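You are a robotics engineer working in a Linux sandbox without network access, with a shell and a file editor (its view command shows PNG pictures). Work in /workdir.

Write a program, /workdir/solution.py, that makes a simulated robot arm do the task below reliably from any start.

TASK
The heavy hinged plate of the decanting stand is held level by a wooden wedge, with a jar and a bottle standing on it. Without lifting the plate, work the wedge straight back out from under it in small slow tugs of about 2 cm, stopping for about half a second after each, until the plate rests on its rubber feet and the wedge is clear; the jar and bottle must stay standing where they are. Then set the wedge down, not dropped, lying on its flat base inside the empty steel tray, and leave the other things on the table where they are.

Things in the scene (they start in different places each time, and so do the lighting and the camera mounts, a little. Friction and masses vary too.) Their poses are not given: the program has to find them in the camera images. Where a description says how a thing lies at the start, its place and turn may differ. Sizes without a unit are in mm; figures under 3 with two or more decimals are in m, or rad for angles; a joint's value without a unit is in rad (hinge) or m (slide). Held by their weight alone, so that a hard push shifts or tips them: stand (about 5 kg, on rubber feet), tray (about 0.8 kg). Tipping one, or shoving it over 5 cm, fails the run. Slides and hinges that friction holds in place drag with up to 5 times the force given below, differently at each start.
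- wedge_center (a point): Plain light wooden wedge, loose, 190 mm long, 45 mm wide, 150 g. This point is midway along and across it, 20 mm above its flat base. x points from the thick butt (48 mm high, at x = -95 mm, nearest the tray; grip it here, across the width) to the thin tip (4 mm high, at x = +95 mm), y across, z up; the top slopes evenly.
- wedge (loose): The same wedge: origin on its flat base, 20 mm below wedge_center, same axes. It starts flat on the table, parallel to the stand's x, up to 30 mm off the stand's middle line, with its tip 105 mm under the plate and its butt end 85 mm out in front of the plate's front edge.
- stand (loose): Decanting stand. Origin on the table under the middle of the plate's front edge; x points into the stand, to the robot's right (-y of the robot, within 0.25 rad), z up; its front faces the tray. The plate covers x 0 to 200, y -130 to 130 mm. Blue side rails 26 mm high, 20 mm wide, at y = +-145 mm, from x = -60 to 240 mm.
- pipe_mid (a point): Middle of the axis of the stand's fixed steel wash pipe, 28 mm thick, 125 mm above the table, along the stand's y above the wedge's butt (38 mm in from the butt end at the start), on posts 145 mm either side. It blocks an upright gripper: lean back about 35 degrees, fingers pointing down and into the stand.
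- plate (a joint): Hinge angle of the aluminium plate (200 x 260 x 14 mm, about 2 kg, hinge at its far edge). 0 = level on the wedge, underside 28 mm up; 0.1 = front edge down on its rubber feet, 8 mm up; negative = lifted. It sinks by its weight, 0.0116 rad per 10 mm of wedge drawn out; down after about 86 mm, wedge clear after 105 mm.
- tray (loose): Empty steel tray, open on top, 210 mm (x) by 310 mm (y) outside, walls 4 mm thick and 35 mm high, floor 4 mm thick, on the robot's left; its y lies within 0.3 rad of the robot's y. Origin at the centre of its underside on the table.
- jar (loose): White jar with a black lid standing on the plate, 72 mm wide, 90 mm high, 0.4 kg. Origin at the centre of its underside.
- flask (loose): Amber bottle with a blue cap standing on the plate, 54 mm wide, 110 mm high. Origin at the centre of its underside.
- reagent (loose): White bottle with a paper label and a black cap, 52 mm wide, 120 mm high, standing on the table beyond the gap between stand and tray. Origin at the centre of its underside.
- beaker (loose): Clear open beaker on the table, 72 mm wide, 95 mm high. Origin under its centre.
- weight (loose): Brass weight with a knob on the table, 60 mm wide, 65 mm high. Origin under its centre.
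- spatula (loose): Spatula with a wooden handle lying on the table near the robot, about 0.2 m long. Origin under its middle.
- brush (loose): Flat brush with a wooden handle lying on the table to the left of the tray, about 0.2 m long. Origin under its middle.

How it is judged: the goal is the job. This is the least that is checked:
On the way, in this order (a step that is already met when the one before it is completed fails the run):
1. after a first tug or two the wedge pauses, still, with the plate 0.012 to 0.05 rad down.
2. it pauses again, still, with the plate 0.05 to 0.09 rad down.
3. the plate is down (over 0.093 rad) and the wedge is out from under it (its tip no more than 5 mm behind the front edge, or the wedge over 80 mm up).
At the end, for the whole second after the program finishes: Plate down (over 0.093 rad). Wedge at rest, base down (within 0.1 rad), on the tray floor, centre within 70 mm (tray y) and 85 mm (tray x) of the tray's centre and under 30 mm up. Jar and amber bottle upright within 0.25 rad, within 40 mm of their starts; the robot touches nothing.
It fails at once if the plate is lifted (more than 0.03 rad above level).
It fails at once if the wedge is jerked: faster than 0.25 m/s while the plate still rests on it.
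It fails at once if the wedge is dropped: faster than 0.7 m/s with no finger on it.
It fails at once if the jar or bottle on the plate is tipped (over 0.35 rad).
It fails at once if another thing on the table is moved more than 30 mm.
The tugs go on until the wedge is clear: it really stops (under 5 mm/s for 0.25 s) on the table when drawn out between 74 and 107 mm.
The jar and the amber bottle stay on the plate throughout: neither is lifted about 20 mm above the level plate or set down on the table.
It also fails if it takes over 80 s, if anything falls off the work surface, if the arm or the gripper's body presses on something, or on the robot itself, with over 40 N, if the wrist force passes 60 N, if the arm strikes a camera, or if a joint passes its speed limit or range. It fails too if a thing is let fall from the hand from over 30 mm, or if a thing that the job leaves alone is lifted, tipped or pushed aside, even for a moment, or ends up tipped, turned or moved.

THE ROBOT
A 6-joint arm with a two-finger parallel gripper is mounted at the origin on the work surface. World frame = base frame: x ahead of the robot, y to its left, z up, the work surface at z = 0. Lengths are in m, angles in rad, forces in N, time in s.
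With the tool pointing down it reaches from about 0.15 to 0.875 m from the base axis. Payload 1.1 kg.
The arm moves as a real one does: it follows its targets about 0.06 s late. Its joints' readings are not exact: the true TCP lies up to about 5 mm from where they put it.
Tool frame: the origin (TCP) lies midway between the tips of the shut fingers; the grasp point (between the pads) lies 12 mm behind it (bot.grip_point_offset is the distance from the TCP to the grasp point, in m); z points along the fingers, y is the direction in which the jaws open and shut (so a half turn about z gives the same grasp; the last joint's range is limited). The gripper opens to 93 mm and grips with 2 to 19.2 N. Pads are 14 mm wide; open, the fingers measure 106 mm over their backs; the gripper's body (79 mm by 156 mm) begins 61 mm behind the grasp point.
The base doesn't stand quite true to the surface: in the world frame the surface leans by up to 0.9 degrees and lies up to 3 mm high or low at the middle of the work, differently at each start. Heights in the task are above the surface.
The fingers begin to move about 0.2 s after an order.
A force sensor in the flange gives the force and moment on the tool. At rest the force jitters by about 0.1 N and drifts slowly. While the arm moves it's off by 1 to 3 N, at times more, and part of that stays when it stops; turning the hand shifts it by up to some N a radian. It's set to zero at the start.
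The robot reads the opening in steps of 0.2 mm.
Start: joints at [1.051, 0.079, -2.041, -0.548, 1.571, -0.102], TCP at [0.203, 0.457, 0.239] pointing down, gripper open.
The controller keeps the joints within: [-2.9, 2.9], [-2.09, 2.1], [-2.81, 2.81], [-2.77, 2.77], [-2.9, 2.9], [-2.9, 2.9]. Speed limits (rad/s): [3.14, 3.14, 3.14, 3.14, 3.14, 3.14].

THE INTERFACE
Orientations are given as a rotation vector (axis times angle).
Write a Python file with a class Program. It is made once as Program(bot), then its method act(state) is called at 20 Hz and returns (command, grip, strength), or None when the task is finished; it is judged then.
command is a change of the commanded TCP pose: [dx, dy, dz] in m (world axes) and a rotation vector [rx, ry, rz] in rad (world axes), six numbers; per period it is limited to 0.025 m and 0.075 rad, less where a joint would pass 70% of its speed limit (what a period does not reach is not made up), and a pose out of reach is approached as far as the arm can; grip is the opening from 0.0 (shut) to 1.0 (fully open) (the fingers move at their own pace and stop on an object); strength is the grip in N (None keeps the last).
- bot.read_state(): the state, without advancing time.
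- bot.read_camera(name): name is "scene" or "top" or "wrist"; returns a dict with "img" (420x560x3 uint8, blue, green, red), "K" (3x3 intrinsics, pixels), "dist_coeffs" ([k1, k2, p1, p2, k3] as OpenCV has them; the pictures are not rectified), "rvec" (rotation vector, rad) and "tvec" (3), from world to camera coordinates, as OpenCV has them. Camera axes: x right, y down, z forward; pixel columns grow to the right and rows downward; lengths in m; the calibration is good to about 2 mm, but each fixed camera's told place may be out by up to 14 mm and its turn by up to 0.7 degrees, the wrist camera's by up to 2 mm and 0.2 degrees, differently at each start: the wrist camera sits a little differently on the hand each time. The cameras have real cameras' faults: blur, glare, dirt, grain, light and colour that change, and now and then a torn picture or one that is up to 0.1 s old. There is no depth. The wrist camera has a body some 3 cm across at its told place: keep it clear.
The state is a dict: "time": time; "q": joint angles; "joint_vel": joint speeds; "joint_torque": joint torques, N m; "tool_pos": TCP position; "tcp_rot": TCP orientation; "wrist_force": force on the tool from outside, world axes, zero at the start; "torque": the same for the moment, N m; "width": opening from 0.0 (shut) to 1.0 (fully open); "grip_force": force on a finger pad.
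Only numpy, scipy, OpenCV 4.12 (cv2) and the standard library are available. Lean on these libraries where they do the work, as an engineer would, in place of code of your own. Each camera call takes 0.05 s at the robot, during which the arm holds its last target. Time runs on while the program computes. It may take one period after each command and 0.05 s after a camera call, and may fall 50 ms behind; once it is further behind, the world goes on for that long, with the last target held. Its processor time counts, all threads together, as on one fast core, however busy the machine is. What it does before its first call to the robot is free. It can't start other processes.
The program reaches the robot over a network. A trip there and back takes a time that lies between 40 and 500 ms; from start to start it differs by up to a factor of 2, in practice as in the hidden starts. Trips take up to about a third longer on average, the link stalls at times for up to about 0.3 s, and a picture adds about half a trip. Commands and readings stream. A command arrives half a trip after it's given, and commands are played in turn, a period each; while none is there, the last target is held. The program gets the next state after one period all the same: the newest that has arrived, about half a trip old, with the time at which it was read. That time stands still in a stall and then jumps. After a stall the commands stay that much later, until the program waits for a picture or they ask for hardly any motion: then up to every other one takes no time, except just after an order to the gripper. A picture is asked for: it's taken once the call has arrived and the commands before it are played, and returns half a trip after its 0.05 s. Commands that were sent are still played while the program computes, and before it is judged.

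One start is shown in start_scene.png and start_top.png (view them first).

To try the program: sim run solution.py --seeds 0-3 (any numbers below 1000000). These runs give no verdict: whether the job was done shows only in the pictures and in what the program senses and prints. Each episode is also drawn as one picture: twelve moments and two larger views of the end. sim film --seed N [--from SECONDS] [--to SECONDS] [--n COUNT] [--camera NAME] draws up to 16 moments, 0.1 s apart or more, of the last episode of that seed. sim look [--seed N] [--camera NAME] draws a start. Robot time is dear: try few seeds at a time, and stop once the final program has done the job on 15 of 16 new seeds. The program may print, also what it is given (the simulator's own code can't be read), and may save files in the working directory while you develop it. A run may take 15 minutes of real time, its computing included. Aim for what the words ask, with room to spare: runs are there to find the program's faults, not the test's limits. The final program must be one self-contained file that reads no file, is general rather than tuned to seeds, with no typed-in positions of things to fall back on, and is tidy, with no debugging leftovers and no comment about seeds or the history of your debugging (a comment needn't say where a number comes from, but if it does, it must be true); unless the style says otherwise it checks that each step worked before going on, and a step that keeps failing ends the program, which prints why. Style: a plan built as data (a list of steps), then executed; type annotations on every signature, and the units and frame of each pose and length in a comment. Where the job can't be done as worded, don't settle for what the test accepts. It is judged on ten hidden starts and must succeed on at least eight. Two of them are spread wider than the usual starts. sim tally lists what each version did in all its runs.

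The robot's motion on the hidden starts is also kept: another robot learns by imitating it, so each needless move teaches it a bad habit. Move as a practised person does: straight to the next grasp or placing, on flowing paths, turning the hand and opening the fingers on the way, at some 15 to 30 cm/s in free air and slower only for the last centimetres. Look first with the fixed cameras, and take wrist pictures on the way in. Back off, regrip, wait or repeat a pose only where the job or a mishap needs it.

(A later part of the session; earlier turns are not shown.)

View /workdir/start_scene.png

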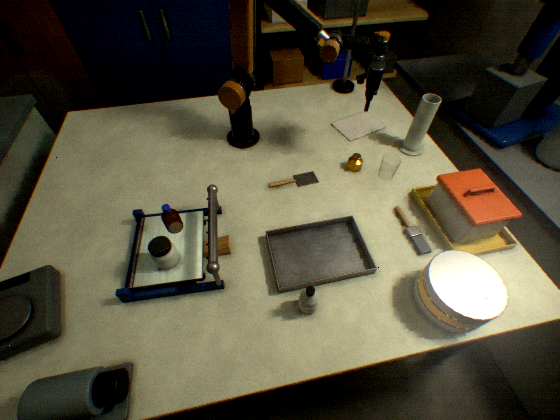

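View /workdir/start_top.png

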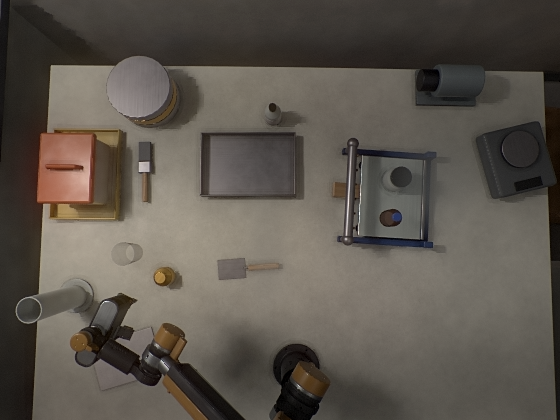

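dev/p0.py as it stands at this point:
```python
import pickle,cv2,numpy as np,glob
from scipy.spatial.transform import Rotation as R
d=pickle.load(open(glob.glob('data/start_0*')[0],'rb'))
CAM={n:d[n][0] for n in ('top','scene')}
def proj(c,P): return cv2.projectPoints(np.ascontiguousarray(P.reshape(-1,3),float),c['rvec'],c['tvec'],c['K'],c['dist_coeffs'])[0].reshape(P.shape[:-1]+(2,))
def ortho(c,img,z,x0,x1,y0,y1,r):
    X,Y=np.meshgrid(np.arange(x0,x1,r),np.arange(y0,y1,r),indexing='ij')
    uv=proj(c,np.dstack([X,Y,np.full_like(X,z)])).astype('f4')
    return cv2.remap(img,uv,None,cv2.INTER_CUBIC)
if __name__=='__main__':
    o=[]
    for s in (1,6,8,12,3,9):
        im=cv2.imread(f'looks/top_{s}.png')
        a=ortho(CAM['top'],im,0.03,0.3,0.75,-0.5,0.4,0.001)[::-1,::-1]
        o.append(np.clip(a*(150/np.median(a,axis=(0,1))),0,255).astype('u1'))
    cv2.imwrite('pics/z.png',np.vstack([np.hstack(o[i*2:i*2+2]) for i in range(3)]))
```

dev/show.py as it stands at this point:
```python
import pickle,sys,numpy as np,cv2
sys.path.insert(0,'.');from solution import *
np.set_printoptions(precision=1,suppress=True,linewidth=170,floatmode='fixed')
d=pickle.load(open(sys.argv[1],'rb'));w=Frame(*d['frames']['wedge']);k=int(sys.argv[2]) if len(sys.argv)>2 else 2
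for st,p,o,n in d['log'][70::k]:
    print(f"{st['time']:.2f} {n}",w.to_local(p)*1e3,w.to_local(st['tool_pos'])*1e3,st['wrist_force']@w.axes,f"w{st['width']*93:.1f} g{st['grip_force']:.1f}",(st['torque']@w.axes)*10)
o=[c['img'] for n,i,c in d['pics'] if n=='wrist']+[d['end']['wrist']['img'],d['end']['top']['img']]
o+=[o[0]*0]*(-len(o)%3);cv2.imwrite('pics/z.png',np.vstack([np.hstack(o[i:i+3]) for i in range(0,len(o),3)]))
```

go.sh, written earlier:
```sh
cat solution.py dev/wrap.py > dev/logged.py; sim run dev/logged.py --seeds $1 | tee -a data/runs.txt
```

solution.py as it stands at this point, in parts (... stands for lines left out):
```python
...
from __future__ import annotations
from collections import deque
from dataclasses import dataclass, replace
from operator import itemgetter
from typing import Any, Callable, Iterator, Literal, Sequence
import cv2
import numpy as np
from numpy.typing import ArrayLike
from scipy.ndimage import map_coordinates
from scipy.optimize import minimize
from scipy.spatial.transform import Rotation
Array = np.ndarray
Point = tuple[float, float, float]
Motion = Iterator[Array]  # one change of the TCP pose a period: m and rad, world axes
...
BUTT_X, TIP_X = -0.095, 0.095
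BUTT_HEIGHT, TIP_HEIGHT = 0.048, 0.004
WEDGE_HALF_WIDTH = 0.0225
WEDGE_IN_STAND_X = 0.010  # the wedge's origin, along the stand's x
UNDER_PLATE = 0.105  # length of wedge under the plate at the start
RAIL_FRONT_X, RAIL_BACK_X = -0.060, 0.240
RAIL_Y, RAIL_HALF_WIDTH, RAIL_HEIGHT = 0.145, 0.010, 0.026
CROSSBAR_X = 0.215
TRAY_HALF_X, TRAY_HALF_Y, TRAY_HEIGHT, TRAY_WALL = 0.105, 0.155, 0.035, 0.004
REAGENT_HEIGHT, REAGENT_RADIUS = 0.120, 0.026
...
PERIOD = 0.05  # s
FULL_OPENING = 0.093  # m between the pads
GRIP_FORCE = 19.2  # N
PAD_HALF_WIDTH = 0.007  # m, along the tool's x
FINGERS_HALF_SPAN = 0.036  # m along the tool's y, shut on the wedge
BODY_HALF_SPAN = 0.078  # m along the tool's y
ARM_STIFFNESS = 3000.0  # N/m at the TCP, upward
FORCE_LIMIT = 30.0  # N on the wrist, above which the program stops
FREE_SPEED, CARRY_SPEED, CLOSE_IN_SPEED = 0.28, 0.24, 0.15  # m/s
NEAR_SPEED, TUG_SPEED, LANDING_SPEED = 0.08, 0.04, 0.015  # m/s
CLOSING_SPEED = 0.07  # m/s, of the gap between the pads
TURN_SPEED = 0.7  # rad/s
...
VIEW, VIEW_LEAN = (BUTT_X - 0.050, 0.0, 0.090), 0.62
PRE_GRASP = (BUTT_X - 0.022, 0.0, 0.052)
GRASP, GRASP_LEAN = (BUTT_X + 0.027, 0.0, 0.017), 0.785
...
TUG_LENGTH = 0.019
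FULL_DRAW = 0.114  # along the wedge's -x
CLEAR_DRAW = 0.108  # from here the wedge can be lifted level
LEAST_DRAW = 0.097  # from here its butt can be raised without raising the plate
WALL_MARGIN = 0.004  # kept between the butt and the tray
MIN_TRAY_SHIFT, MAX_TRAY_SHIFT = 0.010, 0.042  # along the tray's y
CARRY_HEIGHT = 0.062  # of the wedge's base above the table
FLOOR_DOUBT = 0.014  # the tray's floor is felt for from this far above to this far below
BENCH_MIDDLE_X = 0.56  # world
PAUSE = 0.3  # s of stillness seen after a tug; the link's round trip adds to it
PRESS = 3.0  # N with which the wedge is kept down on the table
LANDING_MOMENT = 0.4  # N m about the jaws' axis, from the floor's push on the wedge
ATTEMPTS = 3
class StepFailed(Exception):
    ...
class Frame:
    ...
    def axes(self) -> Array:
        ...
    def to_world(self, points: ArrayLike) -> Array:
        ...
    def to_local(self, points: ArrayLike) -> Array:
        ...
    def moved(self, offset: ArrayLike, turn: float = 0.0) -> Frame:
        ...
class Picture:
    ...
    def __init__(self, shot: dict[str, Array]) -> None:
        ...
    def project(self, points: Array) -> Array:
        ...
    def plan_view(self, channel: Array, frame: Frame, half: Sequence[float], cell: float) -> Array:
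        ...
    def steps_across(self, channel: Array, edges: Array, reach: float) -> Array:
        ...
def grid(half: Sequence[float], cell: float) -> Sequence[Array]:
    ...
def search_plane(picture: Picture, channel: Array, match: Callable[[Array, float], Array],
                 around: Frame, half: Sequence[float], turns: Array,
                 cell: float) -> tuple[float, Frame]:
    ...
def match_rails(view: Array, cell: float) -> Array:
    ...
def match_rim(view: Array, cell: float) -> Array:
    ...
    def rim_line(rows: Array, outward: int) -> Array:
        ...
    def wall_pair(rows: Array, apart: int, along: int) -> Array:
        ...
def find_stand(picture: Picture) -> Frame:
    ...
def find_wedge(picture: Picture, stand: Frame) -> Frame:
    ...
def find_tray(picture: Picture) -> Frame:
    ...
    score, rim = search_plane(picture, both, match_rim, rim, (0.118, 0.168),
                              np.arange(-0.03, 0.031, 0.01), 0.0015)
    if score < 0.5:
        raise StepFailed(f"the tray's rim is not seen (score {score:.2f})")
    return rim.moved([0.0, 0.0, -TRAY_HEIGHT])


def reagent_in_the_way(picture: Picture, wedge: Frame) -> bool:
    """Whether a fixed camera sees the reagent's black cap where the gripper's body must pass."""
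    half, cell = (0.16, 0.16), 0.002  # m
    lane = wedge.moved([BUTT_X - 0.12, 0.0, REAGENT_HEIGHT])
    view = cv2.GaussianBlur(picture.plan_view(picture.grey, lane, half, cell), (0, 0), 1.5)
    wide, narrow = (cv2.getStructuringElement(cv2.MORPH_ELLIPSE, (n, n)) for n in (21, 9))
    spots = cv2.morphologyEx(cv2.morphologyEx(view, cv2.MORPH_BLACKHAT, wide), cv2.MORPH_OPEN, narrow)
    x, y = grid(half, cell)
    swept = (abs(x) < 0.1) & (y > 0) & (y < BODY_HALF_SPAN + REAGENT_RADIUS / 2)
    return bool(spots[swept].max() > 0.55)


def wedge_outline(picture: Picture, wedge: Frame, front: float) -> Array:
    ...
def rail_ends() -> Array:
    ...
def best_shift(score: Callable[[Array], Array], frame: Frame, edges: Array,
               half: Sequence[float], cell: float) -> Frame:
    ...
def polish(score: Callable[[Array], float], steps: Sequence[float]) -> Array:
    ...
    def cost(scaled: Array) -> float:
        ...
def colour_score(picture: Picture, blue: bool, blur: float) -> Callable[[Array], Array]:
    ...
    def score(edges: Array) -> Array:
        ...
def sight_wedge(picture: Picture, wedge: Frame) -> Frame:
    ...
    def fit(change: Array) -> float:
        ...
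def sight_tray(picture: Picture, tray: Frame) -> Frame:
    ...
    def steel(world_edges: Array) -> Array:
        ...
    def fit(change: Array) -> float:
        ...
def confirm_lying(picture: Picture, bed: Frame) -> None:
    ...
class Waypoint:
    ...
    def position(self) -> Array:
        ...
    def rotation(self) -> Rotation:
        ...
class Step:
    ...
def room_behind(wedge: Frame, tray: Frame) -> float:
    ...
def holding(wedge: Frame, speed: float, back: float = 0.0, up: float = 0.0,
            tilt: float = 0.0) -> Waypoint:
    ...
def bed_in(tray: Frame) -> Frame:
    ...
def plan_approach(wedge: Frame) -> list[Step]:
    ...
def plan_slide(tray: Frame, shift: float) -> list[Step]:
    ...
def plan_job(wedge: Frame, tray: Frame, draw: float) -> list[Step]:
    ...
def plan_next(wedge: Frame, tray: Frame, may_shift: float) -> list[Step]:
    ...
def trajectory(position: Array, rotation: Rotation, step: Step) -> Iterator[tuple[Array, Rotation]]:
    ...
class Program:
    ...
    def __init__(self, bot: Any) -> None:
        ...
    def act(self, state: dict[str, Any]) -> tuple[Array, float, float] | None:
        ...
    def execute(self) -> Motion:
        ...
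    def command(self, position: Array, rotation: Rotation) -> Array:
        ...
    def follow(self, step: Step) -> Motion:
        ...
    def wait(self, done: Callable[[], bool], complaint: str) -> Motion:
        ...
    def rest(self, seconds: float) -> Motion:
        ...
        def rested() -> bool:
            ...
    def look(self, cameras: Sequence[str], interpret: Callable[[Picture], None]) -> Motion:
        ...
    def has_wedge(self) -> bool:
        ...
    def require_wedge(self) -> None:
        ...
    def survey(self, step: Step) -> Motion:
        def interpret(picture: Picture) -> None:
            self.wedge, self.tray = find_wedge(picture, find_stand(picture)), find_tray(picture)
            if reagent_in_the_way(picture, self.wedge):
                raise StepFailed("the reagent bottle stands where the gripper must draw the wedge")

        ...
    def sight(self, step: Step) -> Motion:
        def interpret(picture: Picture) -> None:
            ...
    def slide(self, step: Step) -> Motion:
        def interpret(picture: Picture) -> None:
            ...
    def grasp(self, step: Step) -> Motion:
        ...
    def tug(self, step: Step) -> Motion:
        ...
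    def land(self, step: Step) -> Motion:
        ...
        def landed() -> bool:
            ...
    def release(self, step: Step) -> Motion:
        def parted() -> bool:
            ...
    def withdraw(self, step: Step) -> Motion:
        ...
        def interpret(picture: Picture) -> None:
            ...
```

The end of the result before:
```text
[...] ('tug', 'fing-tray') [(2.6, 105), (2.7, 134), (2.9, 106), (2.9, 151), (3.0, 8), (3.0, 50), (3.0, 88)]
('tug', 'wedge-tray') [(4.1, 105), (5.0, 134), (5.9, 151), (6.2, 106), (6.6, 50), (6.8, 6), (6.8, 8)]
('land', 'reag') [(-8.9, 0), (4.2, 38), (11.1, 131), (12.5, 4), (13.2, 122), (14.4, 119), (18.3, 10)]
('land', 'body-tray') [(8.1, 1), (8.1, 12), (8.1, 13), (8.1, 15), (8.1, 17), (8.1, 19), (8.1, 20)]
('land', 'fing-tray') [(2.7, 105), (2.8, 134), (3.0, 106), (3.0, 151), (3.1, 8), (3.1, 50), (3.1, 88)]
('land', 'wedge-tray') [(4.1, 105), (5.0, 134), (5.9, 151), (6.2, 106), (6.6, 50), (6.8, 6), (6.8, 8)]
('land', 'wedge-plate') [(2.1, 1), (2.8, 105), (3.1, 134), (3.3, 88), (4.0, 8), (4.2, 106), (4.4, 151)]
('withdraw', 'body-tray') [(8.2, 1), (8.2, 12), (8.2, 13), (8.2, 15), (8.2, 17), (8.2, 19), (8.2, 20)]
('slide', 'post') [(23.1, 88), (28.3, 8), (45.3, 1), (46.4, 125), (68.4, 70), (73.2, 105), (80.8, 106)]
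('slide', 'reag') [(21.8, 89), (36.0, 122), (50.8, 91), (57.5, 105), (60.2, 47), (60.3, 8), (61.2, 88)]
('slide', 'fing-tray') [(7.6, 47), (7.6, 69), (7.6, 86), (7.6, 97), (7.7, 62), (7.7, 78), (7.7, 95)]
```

```bash
cd /workdir; cat > dev/t10.py <<'E'
import sys,pickle,glob; sys.path.insert(0,'.');sys.path.insert(0,'dev')
from solution import *; from p0 import CAM
L=[[Frame(*f) for f in l] for l in pickle.load(open('data/lay.pkl','rb'))];RG=np.load('data/reag.npy');o=[]
for s in (38,55,69,51):
    im=cv2.imread(f'looks/top_{s}.png');p=Picture({**CAM['top'],'img':im});cv2.circle(im,tuple(p.project(np.r_[RG[s,:2],.118]).astype(int)),2,(0,0,255),-1);print(RG[s])
    b=bed_in(L[s][2]);cv2.line(im,*[tuple(u) for u in p.project(b.to_world([[-.095,0,0],[.095,0,0]])).astype(int)],(0,255,0))
    o.append(cv2.resize(im[70:280,170:450],None,fx=2.5,fy=2.5))
cv2.imwrite('pics/z.png',np.vstack([np.hstack(o[:2]),np.hstack(o[2:])]))
for f in glob.glob('data/ex1*'):
    d=pickle.load(open(f,'rb'));c=d['wrist'][-1];st=d['log'][-1][0];R=Rotation.from_rotvec(c['rvec'])
    print(Rotation.from_rotvec(st['tcp_rot']).inv().apply(-R.inv().apply(c['tvec'])-st['tool_pos']))
E
python3 dev/t10.py
```

View /workdir/pics/z.png

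```text
[ 0.682       0.186      -0.26758955  0.13135065  0.61976212]
[ 0.828      -0.01       -0.03151199  0.14853006  0.80858743]
[ 0.83       -0.018      -0.02821923  0.24945993  0.72480768]
[ 0.85       -0.004      -0.0805535   0.17985995  0.74919808]
[ 0.07054754  0.01129836 -0.14219263]
[ 0.07054448  0.01130448 -0.14220347]
```

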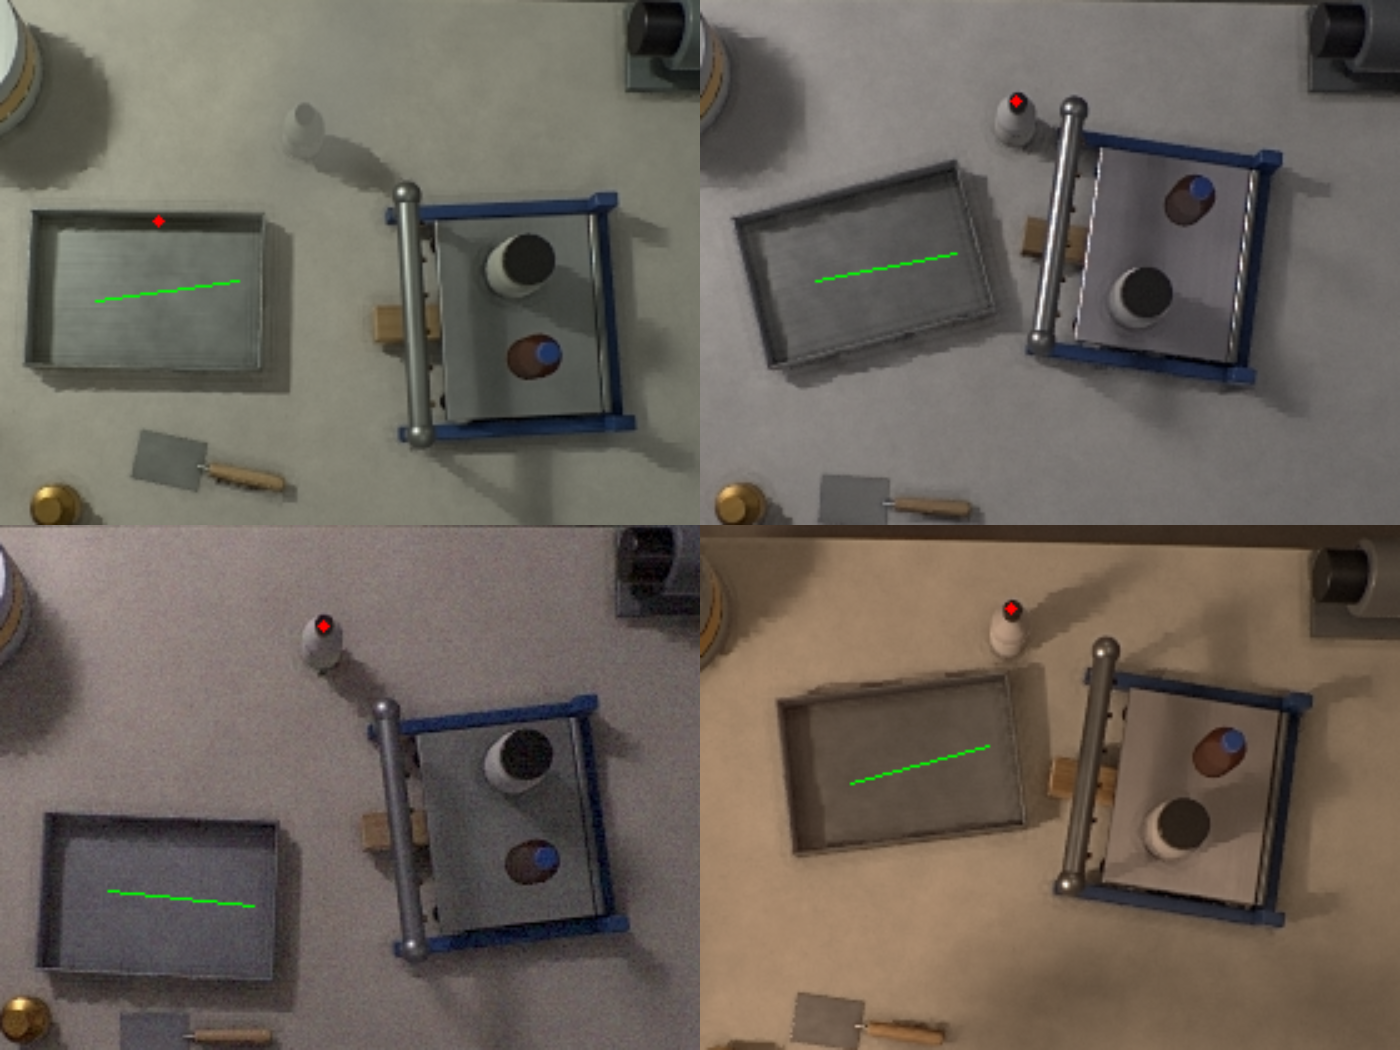

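```bash
cd /workdir; python3 - <<'E'
s=open('solution.py').read()
def rep(a,b):
    global s
    assert s.count(a)==1,a
    s=s.replace(a,b)
rep("def reagent_in_the_way(picture: Picture, wedge: Frame)","def reagent_in_the_way(picture: Picture, wedge: Frame, tray: Frame)")
rep("    return bool(spots[swept].max() > 0.55)","""    from_tray = abs(tray.to_local(lane.to_world(np.dstack([x, y, 0 * x])))[..., :2])
    off_tray = (from_tray > np.add([TRAY_HALF_X, TRAY_HALF_Y], REAGENT_RADIUS / 2)).any(axis=-1)
    return bool((spots[swept & off_tray] > 0.6).any())""")
rep("reagent_in_the_way(picture, self.wedge)","reagent_in_the_way(picture, self.wedge, self.tray)")
open('solution.py','w').write(s)
E
for th in 0.6 0.4 0.3; do sed "s/off_tray\] > 0.6/off_tray] > $th/" solution.py > dev/tmpsol.py; python3 - <<'E'
import sys,pickle; sys.path.insert(0,'dev')
from tmpsol import *; from p0 import CAM
L=[[Frame(*f) for f in l] for l in pickle.load(open('data/lay.pkl','rb'))]
print([s for s in range(200) if reagent_in_the_way(Picture({**CAM['top'],'img':cv2.imread(f'looks/top_{s}.png')}),*L[s][1:])])
E
done
sh dev/go.sh 6; python3 dev/show.py $(ls -t data/run_*|head -1) 3
```

View /workdir/pics/z.png

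```text
[0]
[0, 131]
[0, 124, 131, 153, 171, 192]
seed 6: ran (24.5 s, 0.33 s of it while the program computed)
  peaks (forces smoothed over 0.04 s; joint_speed as a share of its limit): {'wrist_N': 16.18, 'joint_speed': 0.21}
  printed:
    The wedge is out and lies in the tray.
    /workdir/data/run_22584181.pkl
seed 6 drawn, picture: /workdir/pics/film_6_6.png
1 run
4.50 0 [-159.6   29.1   37.4] [-153.8   19.6   64.2] [ 2.2 -1.6 -1.8] w93.0 g0.0 [-0.7  3.2 -1.0]
4.67 0 [-154.8   28.8   26.5] [-163.1   28.7   48.3] [ 1.6 -1.4 -1.0] w93.0 g0.0 [-0.2  3.5 -0.8]
4.77 0 [-153.3   28.7   18.9] [-162.4   29.4   40.5] [ 1.8 -1.4 -1.8] w93.0 g0.0 [-0.7  3.5 -1.2]
4.95 0 [-158.5   29.0   18.0] [-156.2   29.7   28.4] [ 1.1 -1.6 -1.8] w93.0 g0.0 [-0.4  3.3 -0.9]
5.09 0 [-164.4   29.3   18.0] [-153.5   28.8   19.6] [ 1.5 -1.6 -2.2] w93.0 g0.0 [-0.5  3.6 -0.9]
5.26 0 [-170.4   29.7   18.0] [-156.9   28.7   18.3] [ 1.5 -1.4 -2.4] w93.0 g0.0 [-0.5  3.3 -1.1]
5.38 0 [-176.4   30.0   18.0] [-162.2   29.2   18.8] [ 2.9 -1.9 -2.2] w93.0 g0.5 [-1.1  1.5 -0.8]
5.56 0 [-182.4   30.3   18.0] [-169.8   29.8   18.9] [ 4.2 -1.5 -1.8] w93.0 g0.6 [-0.8  1.5 -1.0]
5.68 0 [-188.4   30.7   18.0] [-175.1   30.2   18.9] [ 3.3 -1.7 -1.8] w93.0 g0.6 [-0.6  1.5 -1.3]
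5.84 0 [-194.2   31.0   18.0] [-181.6   30.6   18.8] [ 3.4 -1.8 -2.3] w93.0 g0.6 [-0.8  1.4 -1.0]
6.01 0 [-196.9   31.1   18.0] [-188.4   30.9   18.8] [ 3.2 -1.8 -2.5] w93.0 g0.6 [-0.8  1.5 -1.1]
6.15 0 [-197.0   31.1   18.0] [-194.0   31.3   18.8] [ 2.8 -1.8 -2.0] w93.0 g0.6 [-0.8  1.2 -1.0]
6.65 9 [-194.9   30.3   18.9] [-197.9   31.4   18.8] [ 3.2 -1.4 -2.4] w93.0 g0.6 [-0.6  1.3 -0.9]
6.81 9 [-183.3   25.8   23.8] [-197.9   31.4   18.8] [ 3.0 -1.5 -2.1] w93.0 g0.6 [-0.5  1.4 -1.0]
6.95 9 [-164.5   18.5   31.8] [-196.8   30.8   18.9] [ 0.7 -1.4 -1.5] w91.8 g0.0 [-0.3  3.7 -0.8]
7.09 9 [-145.0   10.9   40.1] [-185.9   26.2   22.9] [ 0.7 -1.9 -1.9] w73.7 g0.0 [-0.5  3.6 -0.9]
7.26 9 [-126.4    4.0   47.1] [-164.1   18.3   32.9] [ 1.5 -1.6 -2.9] w72.1 g0.0 [-0.6  3.8 -0.8]
7.39 9 [-112.1    0.4   47.2] [-148.9   12.7   39.6] [ 0.4 -1.2 -1.8] w72.1 g0.0 [-0.3  4.2 -0.9]
7.55 9 [-101.7   -0.0   41.1] [-129.7    5.2   47.2] [ 2.3 -2.0 -2.8] w72.1 g0.0 [-0.6  3.8 -1.1]
7.68 9 [-92.0   0.0  34.1] [-115.9    1.4   49.5] [ 1.4 -1.3 -2.7] w72.1 g0.0 [-0.9  4.2 -1.2]
7.86 9 [-82.2  -0.0  27.1] [-103.2    0.8   44.2] [ 1.4 -1.4 -2.2] w72.1 g0.0 [-0.6  4.1 -1.1]
7.99 9 [-73.2  -0.0  20.7] [-94.6   0.4  36.8] [ 1.6 -1.8 -2.7] w72.1 g0.0 [-0.8  4.0 -1.2]
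8.15 9 [-68.6  -0.0  17.4] [-84.3   0.3  29.1] [ 1.8 -2.1 -1.7] w72.1 g0.0 [-0.9  4.2 -1.4]
8.30 9 [-68.0  -0.0  17.0] [-74.9   0.2  22.3] [ 2.1 -2.0 -2.9] w72.1 g0.0 [-0.7  4.1 -1.0]
8.46 9 [-68.0  -0.0  17.0] [-69.1   0.0  17.9] [ 2.0 -1.8 -1.9] w72.1 g0.0 [-0.7  4.0 -1.2]
8.57 9 [-68.0  -0.0  17.0] [-68.4   0.2  17.6] [ 1.4 -1.5 -1.9] w72.1 g0.0 [-0.7  4.0 -1.2]
8.76 9 [-68.0  -0.0  17.0] [-68.5   0.2  17.6] [ 1.8 -1.7 -1.9] w70.3 g0.0 [-0.8  4.1 -1.1]
8.91 9 [-68.0  -0.0  17.0] [-68.5   0.2  17.6] [ 1.9 -1.6 -1.9] w61.2 g0.0 [-0.7  4.1 -1.0]
9.06 9 [-68.0  -0.0  17.0] [-68.5   0.2  17.6] [ 1.9 -2.0 -1.9] w53.5 g0.0 [-0.8  4.1 -1.0]
9.21 8 [-68.2  -0.0  17.0] [-68.6  -0.1  17.5] [-1.6 -6.3  2.3] w45.1 g19.2 [-10.2   2.9 -10.5]
9.36 8 [-72.0  -0.0  17.0] [-68.6  -0.1  17.5] [-1.2 -6.1  2.2] w45.1 g19.2 [-10.3   2.8 -10.2]
9.49 8 [-78.0  -0.0  17.0] [-68.6  -0.1  17.5] [-1.6 -6.0  2.2] w45.1 g19.2 [-10.1   2.9 -10.4]
9.66 8 [-83.9   0.0  17.0] [-69.5  -0.4  17.5] [ 6.6 -1.2  0.1] w45.1 g19.0 [-3.0 -4.7 -0.8]
9.81 8 [-86.9   0.0  17.0] [-76.1  -0.2  17.5] [ 6.3 -1.5  0.6] w45.1 g19.0 [-3.7 -4.1 -1.3]
9.91 8 [-87.0   0.0  17.0] [-81.0  -0.1  17.5] [ 6.0 -2.2 -0.1] w45.1 g19.0 [-4.1 -4.0 -1.4]
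10.11 8 [-87.0   0.0  17.0] [-87.5   0.1  17.6] [ 5.6 -1.9 -0.6] w45.1 g19.0 [-4.2 -3.6 -1.5]
10.26 8 [-87.0   0.0  17.0] [-87.7   0.1  17.6] [ 6.3 -1.8 -0.5] w45.1 g19.0 [-4.6 -3.9 -1.3]
10.41 7 [-87.2   0.0  17.0] [-87.7   0.1  17.6] [ 6.3 -2.4 -0.4] w45.1 g19.0 [-4.8 -4.1 -1.6]
10.48 7 [-91.0   0.0  16.9] [-87.7   0.1  17.6] [ 6.2 -2.6 -0.4] w45.1 g19.0 [-5.1 -4.1 -1.5]
10.70 7 [-97.0   0.0  16.7] [-87.7   0.1  17.6] [ 6.4 -2.8 -0.6] w45.1 g19.0 [-5.3 -4.4 -2.1]
10.84 7 [-102.9    0.0   16.6] [-88.2   0.2  17.6] [ 6.2 -1.7 -1.4] w45.1 g19.0 [-4.3 -2.8 -1.1]
10.97 7 [-105.9   -0.0   16.5] [-92.4   0.3  17.6] [ 6.6 -2.1 -1.2] w45.1 g19.0 [-4.7 -2.8 -1.3]
11.15 7 [-106.0   -0.0   16.5] [-100.0    0.4   17.6] [ 5.9 -1.2 -1.2] w45.1 g19.0 [-4.5 -3.1 -1.2]
11.29 7 [-106.0   -0.0   16.5] [-105.2    0.5   17.6] [ 6.3 -2.1 -0.1] w45.1 g19.0 [-4.7 -3.8 -1.2]
11.43 7 [-106.0   -0.0   16.5] [-106.8    0.5   17.6] [ 6.2 -2.4 -0.0] w45.1 g19.0 [-4.5 -4.2 -1.3]
11.59 7 [-106.0   -0.0   16.5] [-106.8    0.5   17.6] [ 6.2 -2.0  0.1] w45.1 g19.0 [-4.7 -4.3 -1.0]
11.75 6 [-106.2   -0.0   16.5] [-106.8    0.5   17.6] [ 6.2 -1.8  0.4] w45.1 g19.0 [-4.6 -4.9 -0.9]
11.87 6 [-110.0    0.0   16.4] [-106.8    0.5   17.6] [ 6.4 -1.7 -0.1] w45.1 g19.0 [-4.8 -4.9 -1.1]
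12.06 6 [-116.0   -0.0   16.4] [-106.8    0.5   17.6] [ 6.2 -1.6  0.9] w45.1 g19.0 [-4.1 -5.7  0.3]
12.21 6 [-121.9    0.0   16.3] [-109.8    0.5   17.6] [ 7.1 -1.8  2.3] w45.1 g19.0 [-4.8 -7.5 -0.8]
12.22 6 [-124.9    0.0   16.2] [-110.5    0.5   17.6] [ 6.8 -1.7  2.1] w45.1 g19.0 [-4.9 -7.7 -1.0]
12.51 6 [-125.0   -0.0   16.2] [-118.9    0.6   17.6] [ 7.3 -1.3  3.0] w45.1 g19.0 [-4.8 -9.5 -0.5]
12.64 6 [-125.0   -0.0   16.2] [-122.7    0.6   17.6] [ 7.8 -1.4  3.0] w45.1 g19.1 [-5.3 -9.3 -1.1]
12.78 6 [-125.0   -0.0   16.2] [-125.4    0.7   17.6] [ 7.3 -1.5  2.7] w45.1 g19.1 [-5.4 -9.2 -1.2]
12.95 6 [-125.0   -0.0   16.2] [-125.5    0.7   17.6] [ 7.0 -1.7  3.1] w45.1 g19.1 [-5.3 -9.3 -1.1]
13.07 5 [-125.8   -0.0   16.3] [-125.5    0.7   17.6] [ 7.6 -1.8  3.0] w45.1 g19.1 [-5.3 -9.2 -1.1]
13.27 5 [-131.0    0.0   16.5] [-125.5    0.7   17.6] [ 6.8 -1.8  3.1] w45.1 g19.1 [-5.4 -9.4 -1.0]
13.39 5 [-137.0    0.0   16.7] [-125.7    0.7   17.6] [ 7.6 -1.5  2.8] w45.1 g19.0 [ -4.9 -10.0  -0.5]
13.56 5 [-142.5    0.0   16.9] [-130.7    0.5   17.6] [ 7.2 -1.3  2.3] w45.1 g19.0 [-4.9 -9.0 -0.8]
13.69 5 [-144.0    0.0   16.9] [-136.4    0.4   17.6] [ 7.3 -1.6  2.1] w45.1 g19.0 [-5.0 -8.8 -0.9]
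13.86 5 [-144.0    0.0   16.9] [-142.9    0.3   17.6] [ 7.2 -1.4  2.5] w45.1 g19.0 [-4.9 -8.1 -1.0]
14.00 5 [-144.0    0.0   16.9] [-144.9    0.2   17.6] [ 6.8 -1.8  1.6] w45.1 g19.0 [-4.9 -8.1 -0.9]
14.16 5 [-144.0    0.0   16.9] [-144.9    0.2   17.6] [ 6.7 -1.4  2.1] w45.1 g19.0 [-5.1 -8.0 -1.0]
14.31 4 [-144.8    0.0   16.9] [-144.9    0.2   17.6] [ 6.5 -1.9  1.8] w45.1 g19.0 [-5.0 -8.1 -1.0]
14.44 4 [-150.0    0.0   17.1] [-144.9    0.2   17.6] [ 6.8 -1.9  1.8] w45.1 g19.0 [-5.1 -7.9 -0.9]
14.59 4 [-156.0    0.0   17.2] [-144.9    0.2   17.6] [ 7.2 -1.6  2.2] w45.1 g19.0 [-5.2 -9.1 -0.4]
14.59 4 [-161.5   -0.0   17.3] [-144.9    0.2   17.6] [ 7.2 -1.6  2.2] w45.1 g19.0 [-5.2 -9.1 -0.4]
14.91 4 [-163.0   -0.0   17.3] [-154.4    0.5   17.7] [ 2.5 -1.6  0.5] w45.1 g19.0 [-1.2 -0.9 -0.8]
15.04 4 [-163.0   -0.0   17.3] [-156.0    0.2   17.7] [ 3.7 -1.9  1.3] w45.1 g19.0 [-1.6 -2.0 -0.8]
15.18 4 [-163.0   -0.0   17.3] [-161.2    0.1   17.7] [ 3.1 -1.7 -0.3] w45.1 g19.0 [-1.5 -0.2 -0.8]
15.35 4 [-163.0   -0.0   17.3] [-164.2    0.0   17.7] [ 3.0 -1.6 -0.3] w45.1 g19.0 [-1.5  0.7 -0.9]
15.49 4 [-163.0   -0.0   17.3] [-164.2    0.0   17.7] [ 3.1 -1.3 -1.1] w45.1 g19.0 [-1.3  1.1 -0.8]
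15.66 3 [-163.2   -0.0   17.3] [-164.2    0.0   17.7] [ 2.7 -1.1 -1.3] w45.1 g19.0 [-1.0  1.9 -0.7]
15.78 3 [-167.0   -0.0   17.2] [-164.2    0.0   17.7] [ 2.5 -1.0 -2.0] w45.1 g19.0 [-0.8  2.8 -0.6]
15.93 3 [-173.0   -0.0   16.9] [-164.2    0.0   17.7] [ 2.4 -1.5 -2.3] w45.1 g19.0 [-0.9  3.5 -0.8]
16.09 3 [-178.9    0.0   16.7] [-165.6    0.1   17.7] [ 2.1 -2.0 -2.7] w45.1 g19.0 [-0.9  4.0 -1.2]
16.22 3 [-181.9    0.0   16.5] [-171.0    0.2   17.8] [ 2.6 -1.7 -2.5] w45.1 g19.0 [-1.0  4.9 -1.3]
16.41 3 [-182.0   -0.0   16.5] [-179.3    0.5   18.1] [ 2.1 -1.5 -3.6] w45.1 g19.0 [-0.9  5.4 -1.2]
16.52 3 [-182.0   -0.0   16.5] [-182.6    0.6   18.3] [ 2.2 -1.2 -3.1] w45.1 g19.0 [-1.0  5.7 -1.3]
16.71 3 [-182.0   -0.0   16.5] [-182.9    0.5   17.8] [ 2.4 -0.9 -3.0] w45.1 g19.0 [-0.6  5.0 -0.7]
16.84 3 [-182.0   -0.0   16.5] [-182.9    0.5   17.8] [ 2.0 -1.2 -1.7] w45.1 g19.0 [-1.5  3.7 -1.3]
17.01 2 [-182.0   -0.0   17.3] [-182.9    0.6   17.8] [ 2.2 -1.7 -0.9] w45.1 g19.0 [-2.2  2.7 -2.1]
17.05 2 [-182.0   -0.0   26.5] [-182.9    0.6   17.8] [ 1.6 -2.0 -0.7] w45.1 g19.0 [-2.1  2.8 -2.0]
17.31 2 [-182.0   -0.0   46.5] [-182.9    0.6   17.8] [ 1.5 -1.8 -0.2] w45.1 g19.0 [-2.2  2.5 -2.0]
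17.45 2 [-185.4    0.3   66.9] [-182.8   -0.2   18.0] [ 2.0 -1.7 -4.5] w45.1 g18.9 [-0.7  5.9 -1.0]
17.61 2 [-205.6    2.1   77.1] [-182.9   -0.6   31.7] [ 2.4 -1.6 -5.0] w45.1 g19.0 [-1.0  7.1 -1.3]
17.76 2 [-239.7    5.3   78.8] [-183.0    0.6   56.1] [ 1.6 -0.9 -3.4] w45.1 g19.0 [-0.8  6.5 -1.1]
17.90 2 [-275.5    8.5   79.4] [-188.7    0.8   73.2] [ 4.4 -1.5 -2.3] w45.1 g19.0 [-1.0  5.4 -1.6]
18.06 2 [-311.4   11.8   80.1] [-217.7    3.8   80.7] [ 2.0 -1.2 -2.1] w45.1 g19.0 [-0.8  6.1 -1.3]
18.21 2 [-347.2   15.1   80.7] [-254.5    6.8   81.5] [ 2.5 -1.7 -3.9] w45.1 g19.0 [-1.4  6.5 -1.2]
18.36 2 [-382.3   18.3   80.9] [-290.6    9.9   82.0] [ 2.7 -3.0 -3.9] w45.1 g19.0 [-1.6  6.5 -1.5]
18.50 2 [-406.8   20.5   75.7] [-324.5   13.0   82.6] [ 1.8 -2.3 -2.2] w45.1 g19.0 [-1.8  6.5 -1.3]
18.66 2 [-413.1   21.1   60.9] [-362.3   16.4   83.2] [ 2.5 -1.3 -3.4] w45.1 g19.0 [-2.2  6.3 -1.4]
18.80 2 [-413.2   21.1   44.1] [-394.0   19.3   82.8] [ 0.5 -2.1 -1.9] w45.1 g19.0 [-2.3  6.4 -1.6]
18.94 2 [-413.2   21.1   33.9] [-412.3   20.7   74.9] [ 0.8 -2.9 -2.7] w45.1 g19.0 [-2.3  6.3 -1.2]
19.09 2 [-413.2   21.1   30.5] [-414.3   20.8   56.9] [ 1.7 -2.8 -3.5] w45.1 g19.0 [-2.4  6.5 -1.3]
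19.24 2 [-413.2   21.1   28.2] [-414.0   20.5   40.1] [ 2.4 -2.3 -4.5] w45.1 g19.0 [-2.2  6.4 -1.3]
19.41 2 [-413.2   21.1   26.0] [-413.8   20.9   32.1] [ 2.0 -2.1 -3.1] w45.1 g19.0 [-2.6  6.3 -1.4]
19.55 2 [-413.2   21.1   23.7] [-414.0   21.5   30.8] [ 2.0 -1.9 -3.5] w45.1 g19.0 [-2.2  6.2 -1.3]
19.70 2 [-413.2   21.1   21.5] [-413.9   21.5   28.6] [ 1.9 -2.1 -3.0] w45.1 g19.0 [-2.3  6.0 -1.4]
19.83 2 [-413.2   21.1   19.2] [-413.9   21.4   26.4] [ 2.1 -2.0 -3.5] w45.1 g19.0 [-2.2  6.0 -1.4]
20.01 2 [-413.2   21.1   17.0] [-413.8   21.4   23.6] [ 2.0 -2.1 -3.1] w45.1 g19.0 [-2.4  6.2 -1.3]
20.15 2 [-413.2   21.1   14.7] [-413.9   21.5   21.7] [ 1.0 -1.9 -2.3] w45.1 g19.0 [-1.9  4.3 -1.1]
20.15 2 [-413.2   21.1   12.5] [-413.9   21.5   21.7] [ 1.0 -1.9 -2.3] w45.1 g19.0 [-1.9  4.3 -1.1]
20.42 1 [-413.2   21.1   20.6] [-414.4   23.9   21.6] [ 1.9 -4.0  7.6] w45.1 g19.1 [-3.8 -9.4 -4.9]
20.60 1 [-413.2   21.1   20.6] [-414.8   25.3   21.6] [ 3.1 -5.2 12.4] w45.1 g19.2 [ -4.3 -14.9  -5.7]
20.76 1 [-413.2   21.1   20.6] [-415.0   24.5   21.7] [ 2.0 -2.0 -1.3] w45.1 g19.0 [-1.7  3.5 -0.6]
20.91 1 [-413.2   21.1   20.6] [-414.1   22.2   21.6] [ 1.6 -1.9 -1.2] w45.1 g19.0 [-1.3  2.3 -0.5]
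21.06 0 [-413.2   21.1   21.4] [-413.7   21.5   20.9] [ 2.2 -2.3 -2.3] w67.6 g0.0 [-1.8  3.8 -1.5]
21.19 0 [-413.2   21.1   30.5] [-413.6   21.4   20.8] [ 2.1 -1.7 -2.2] w71.6 g0.0 [-2.0  3.8 -1.4]
21.36 0 [-413.2   21.1   50.6] [-413.6   21.3   20.7] [ 2.3 -1.7 -2.1] w72.1 g0.0 [-1.8  3.8 -1.4]
21.51 0 [-413.2   21.1   73.1] [-413.4   21.0   22.1] [ 1.7 -1.5 -2.7] w72.1 g0.0 [-1.7  4.1 -1.3]
21.66 0 [-413.2   21.1   94.6] [-413.4   20.9   34.0] [ 2.0 -2.6 -2.5] w72.1 g0.0 [-1.9  4.0 -1.4]
21.80 0 [-413.2   21.1  107.5] [-413.8   21.6   55.6] [ 0.7 -1.4 -2.2] w72.1 g0.0 [-1.9  3.9 -1.3]
21.96 0 [-413.2   21.1  109.8] [-413.5   21.2   79.5] [ 0.5 -2.3 -2.8] w72.1 g0.0 [-2.2  3.8 -1.4]
22.11 0 [-413.2   21.1  109.8] [-413.5   21.2   99.8] [ 2.2 -2.7 -3.0] w72.1 g0.0 [-1.9  3.7 -1.3]
```

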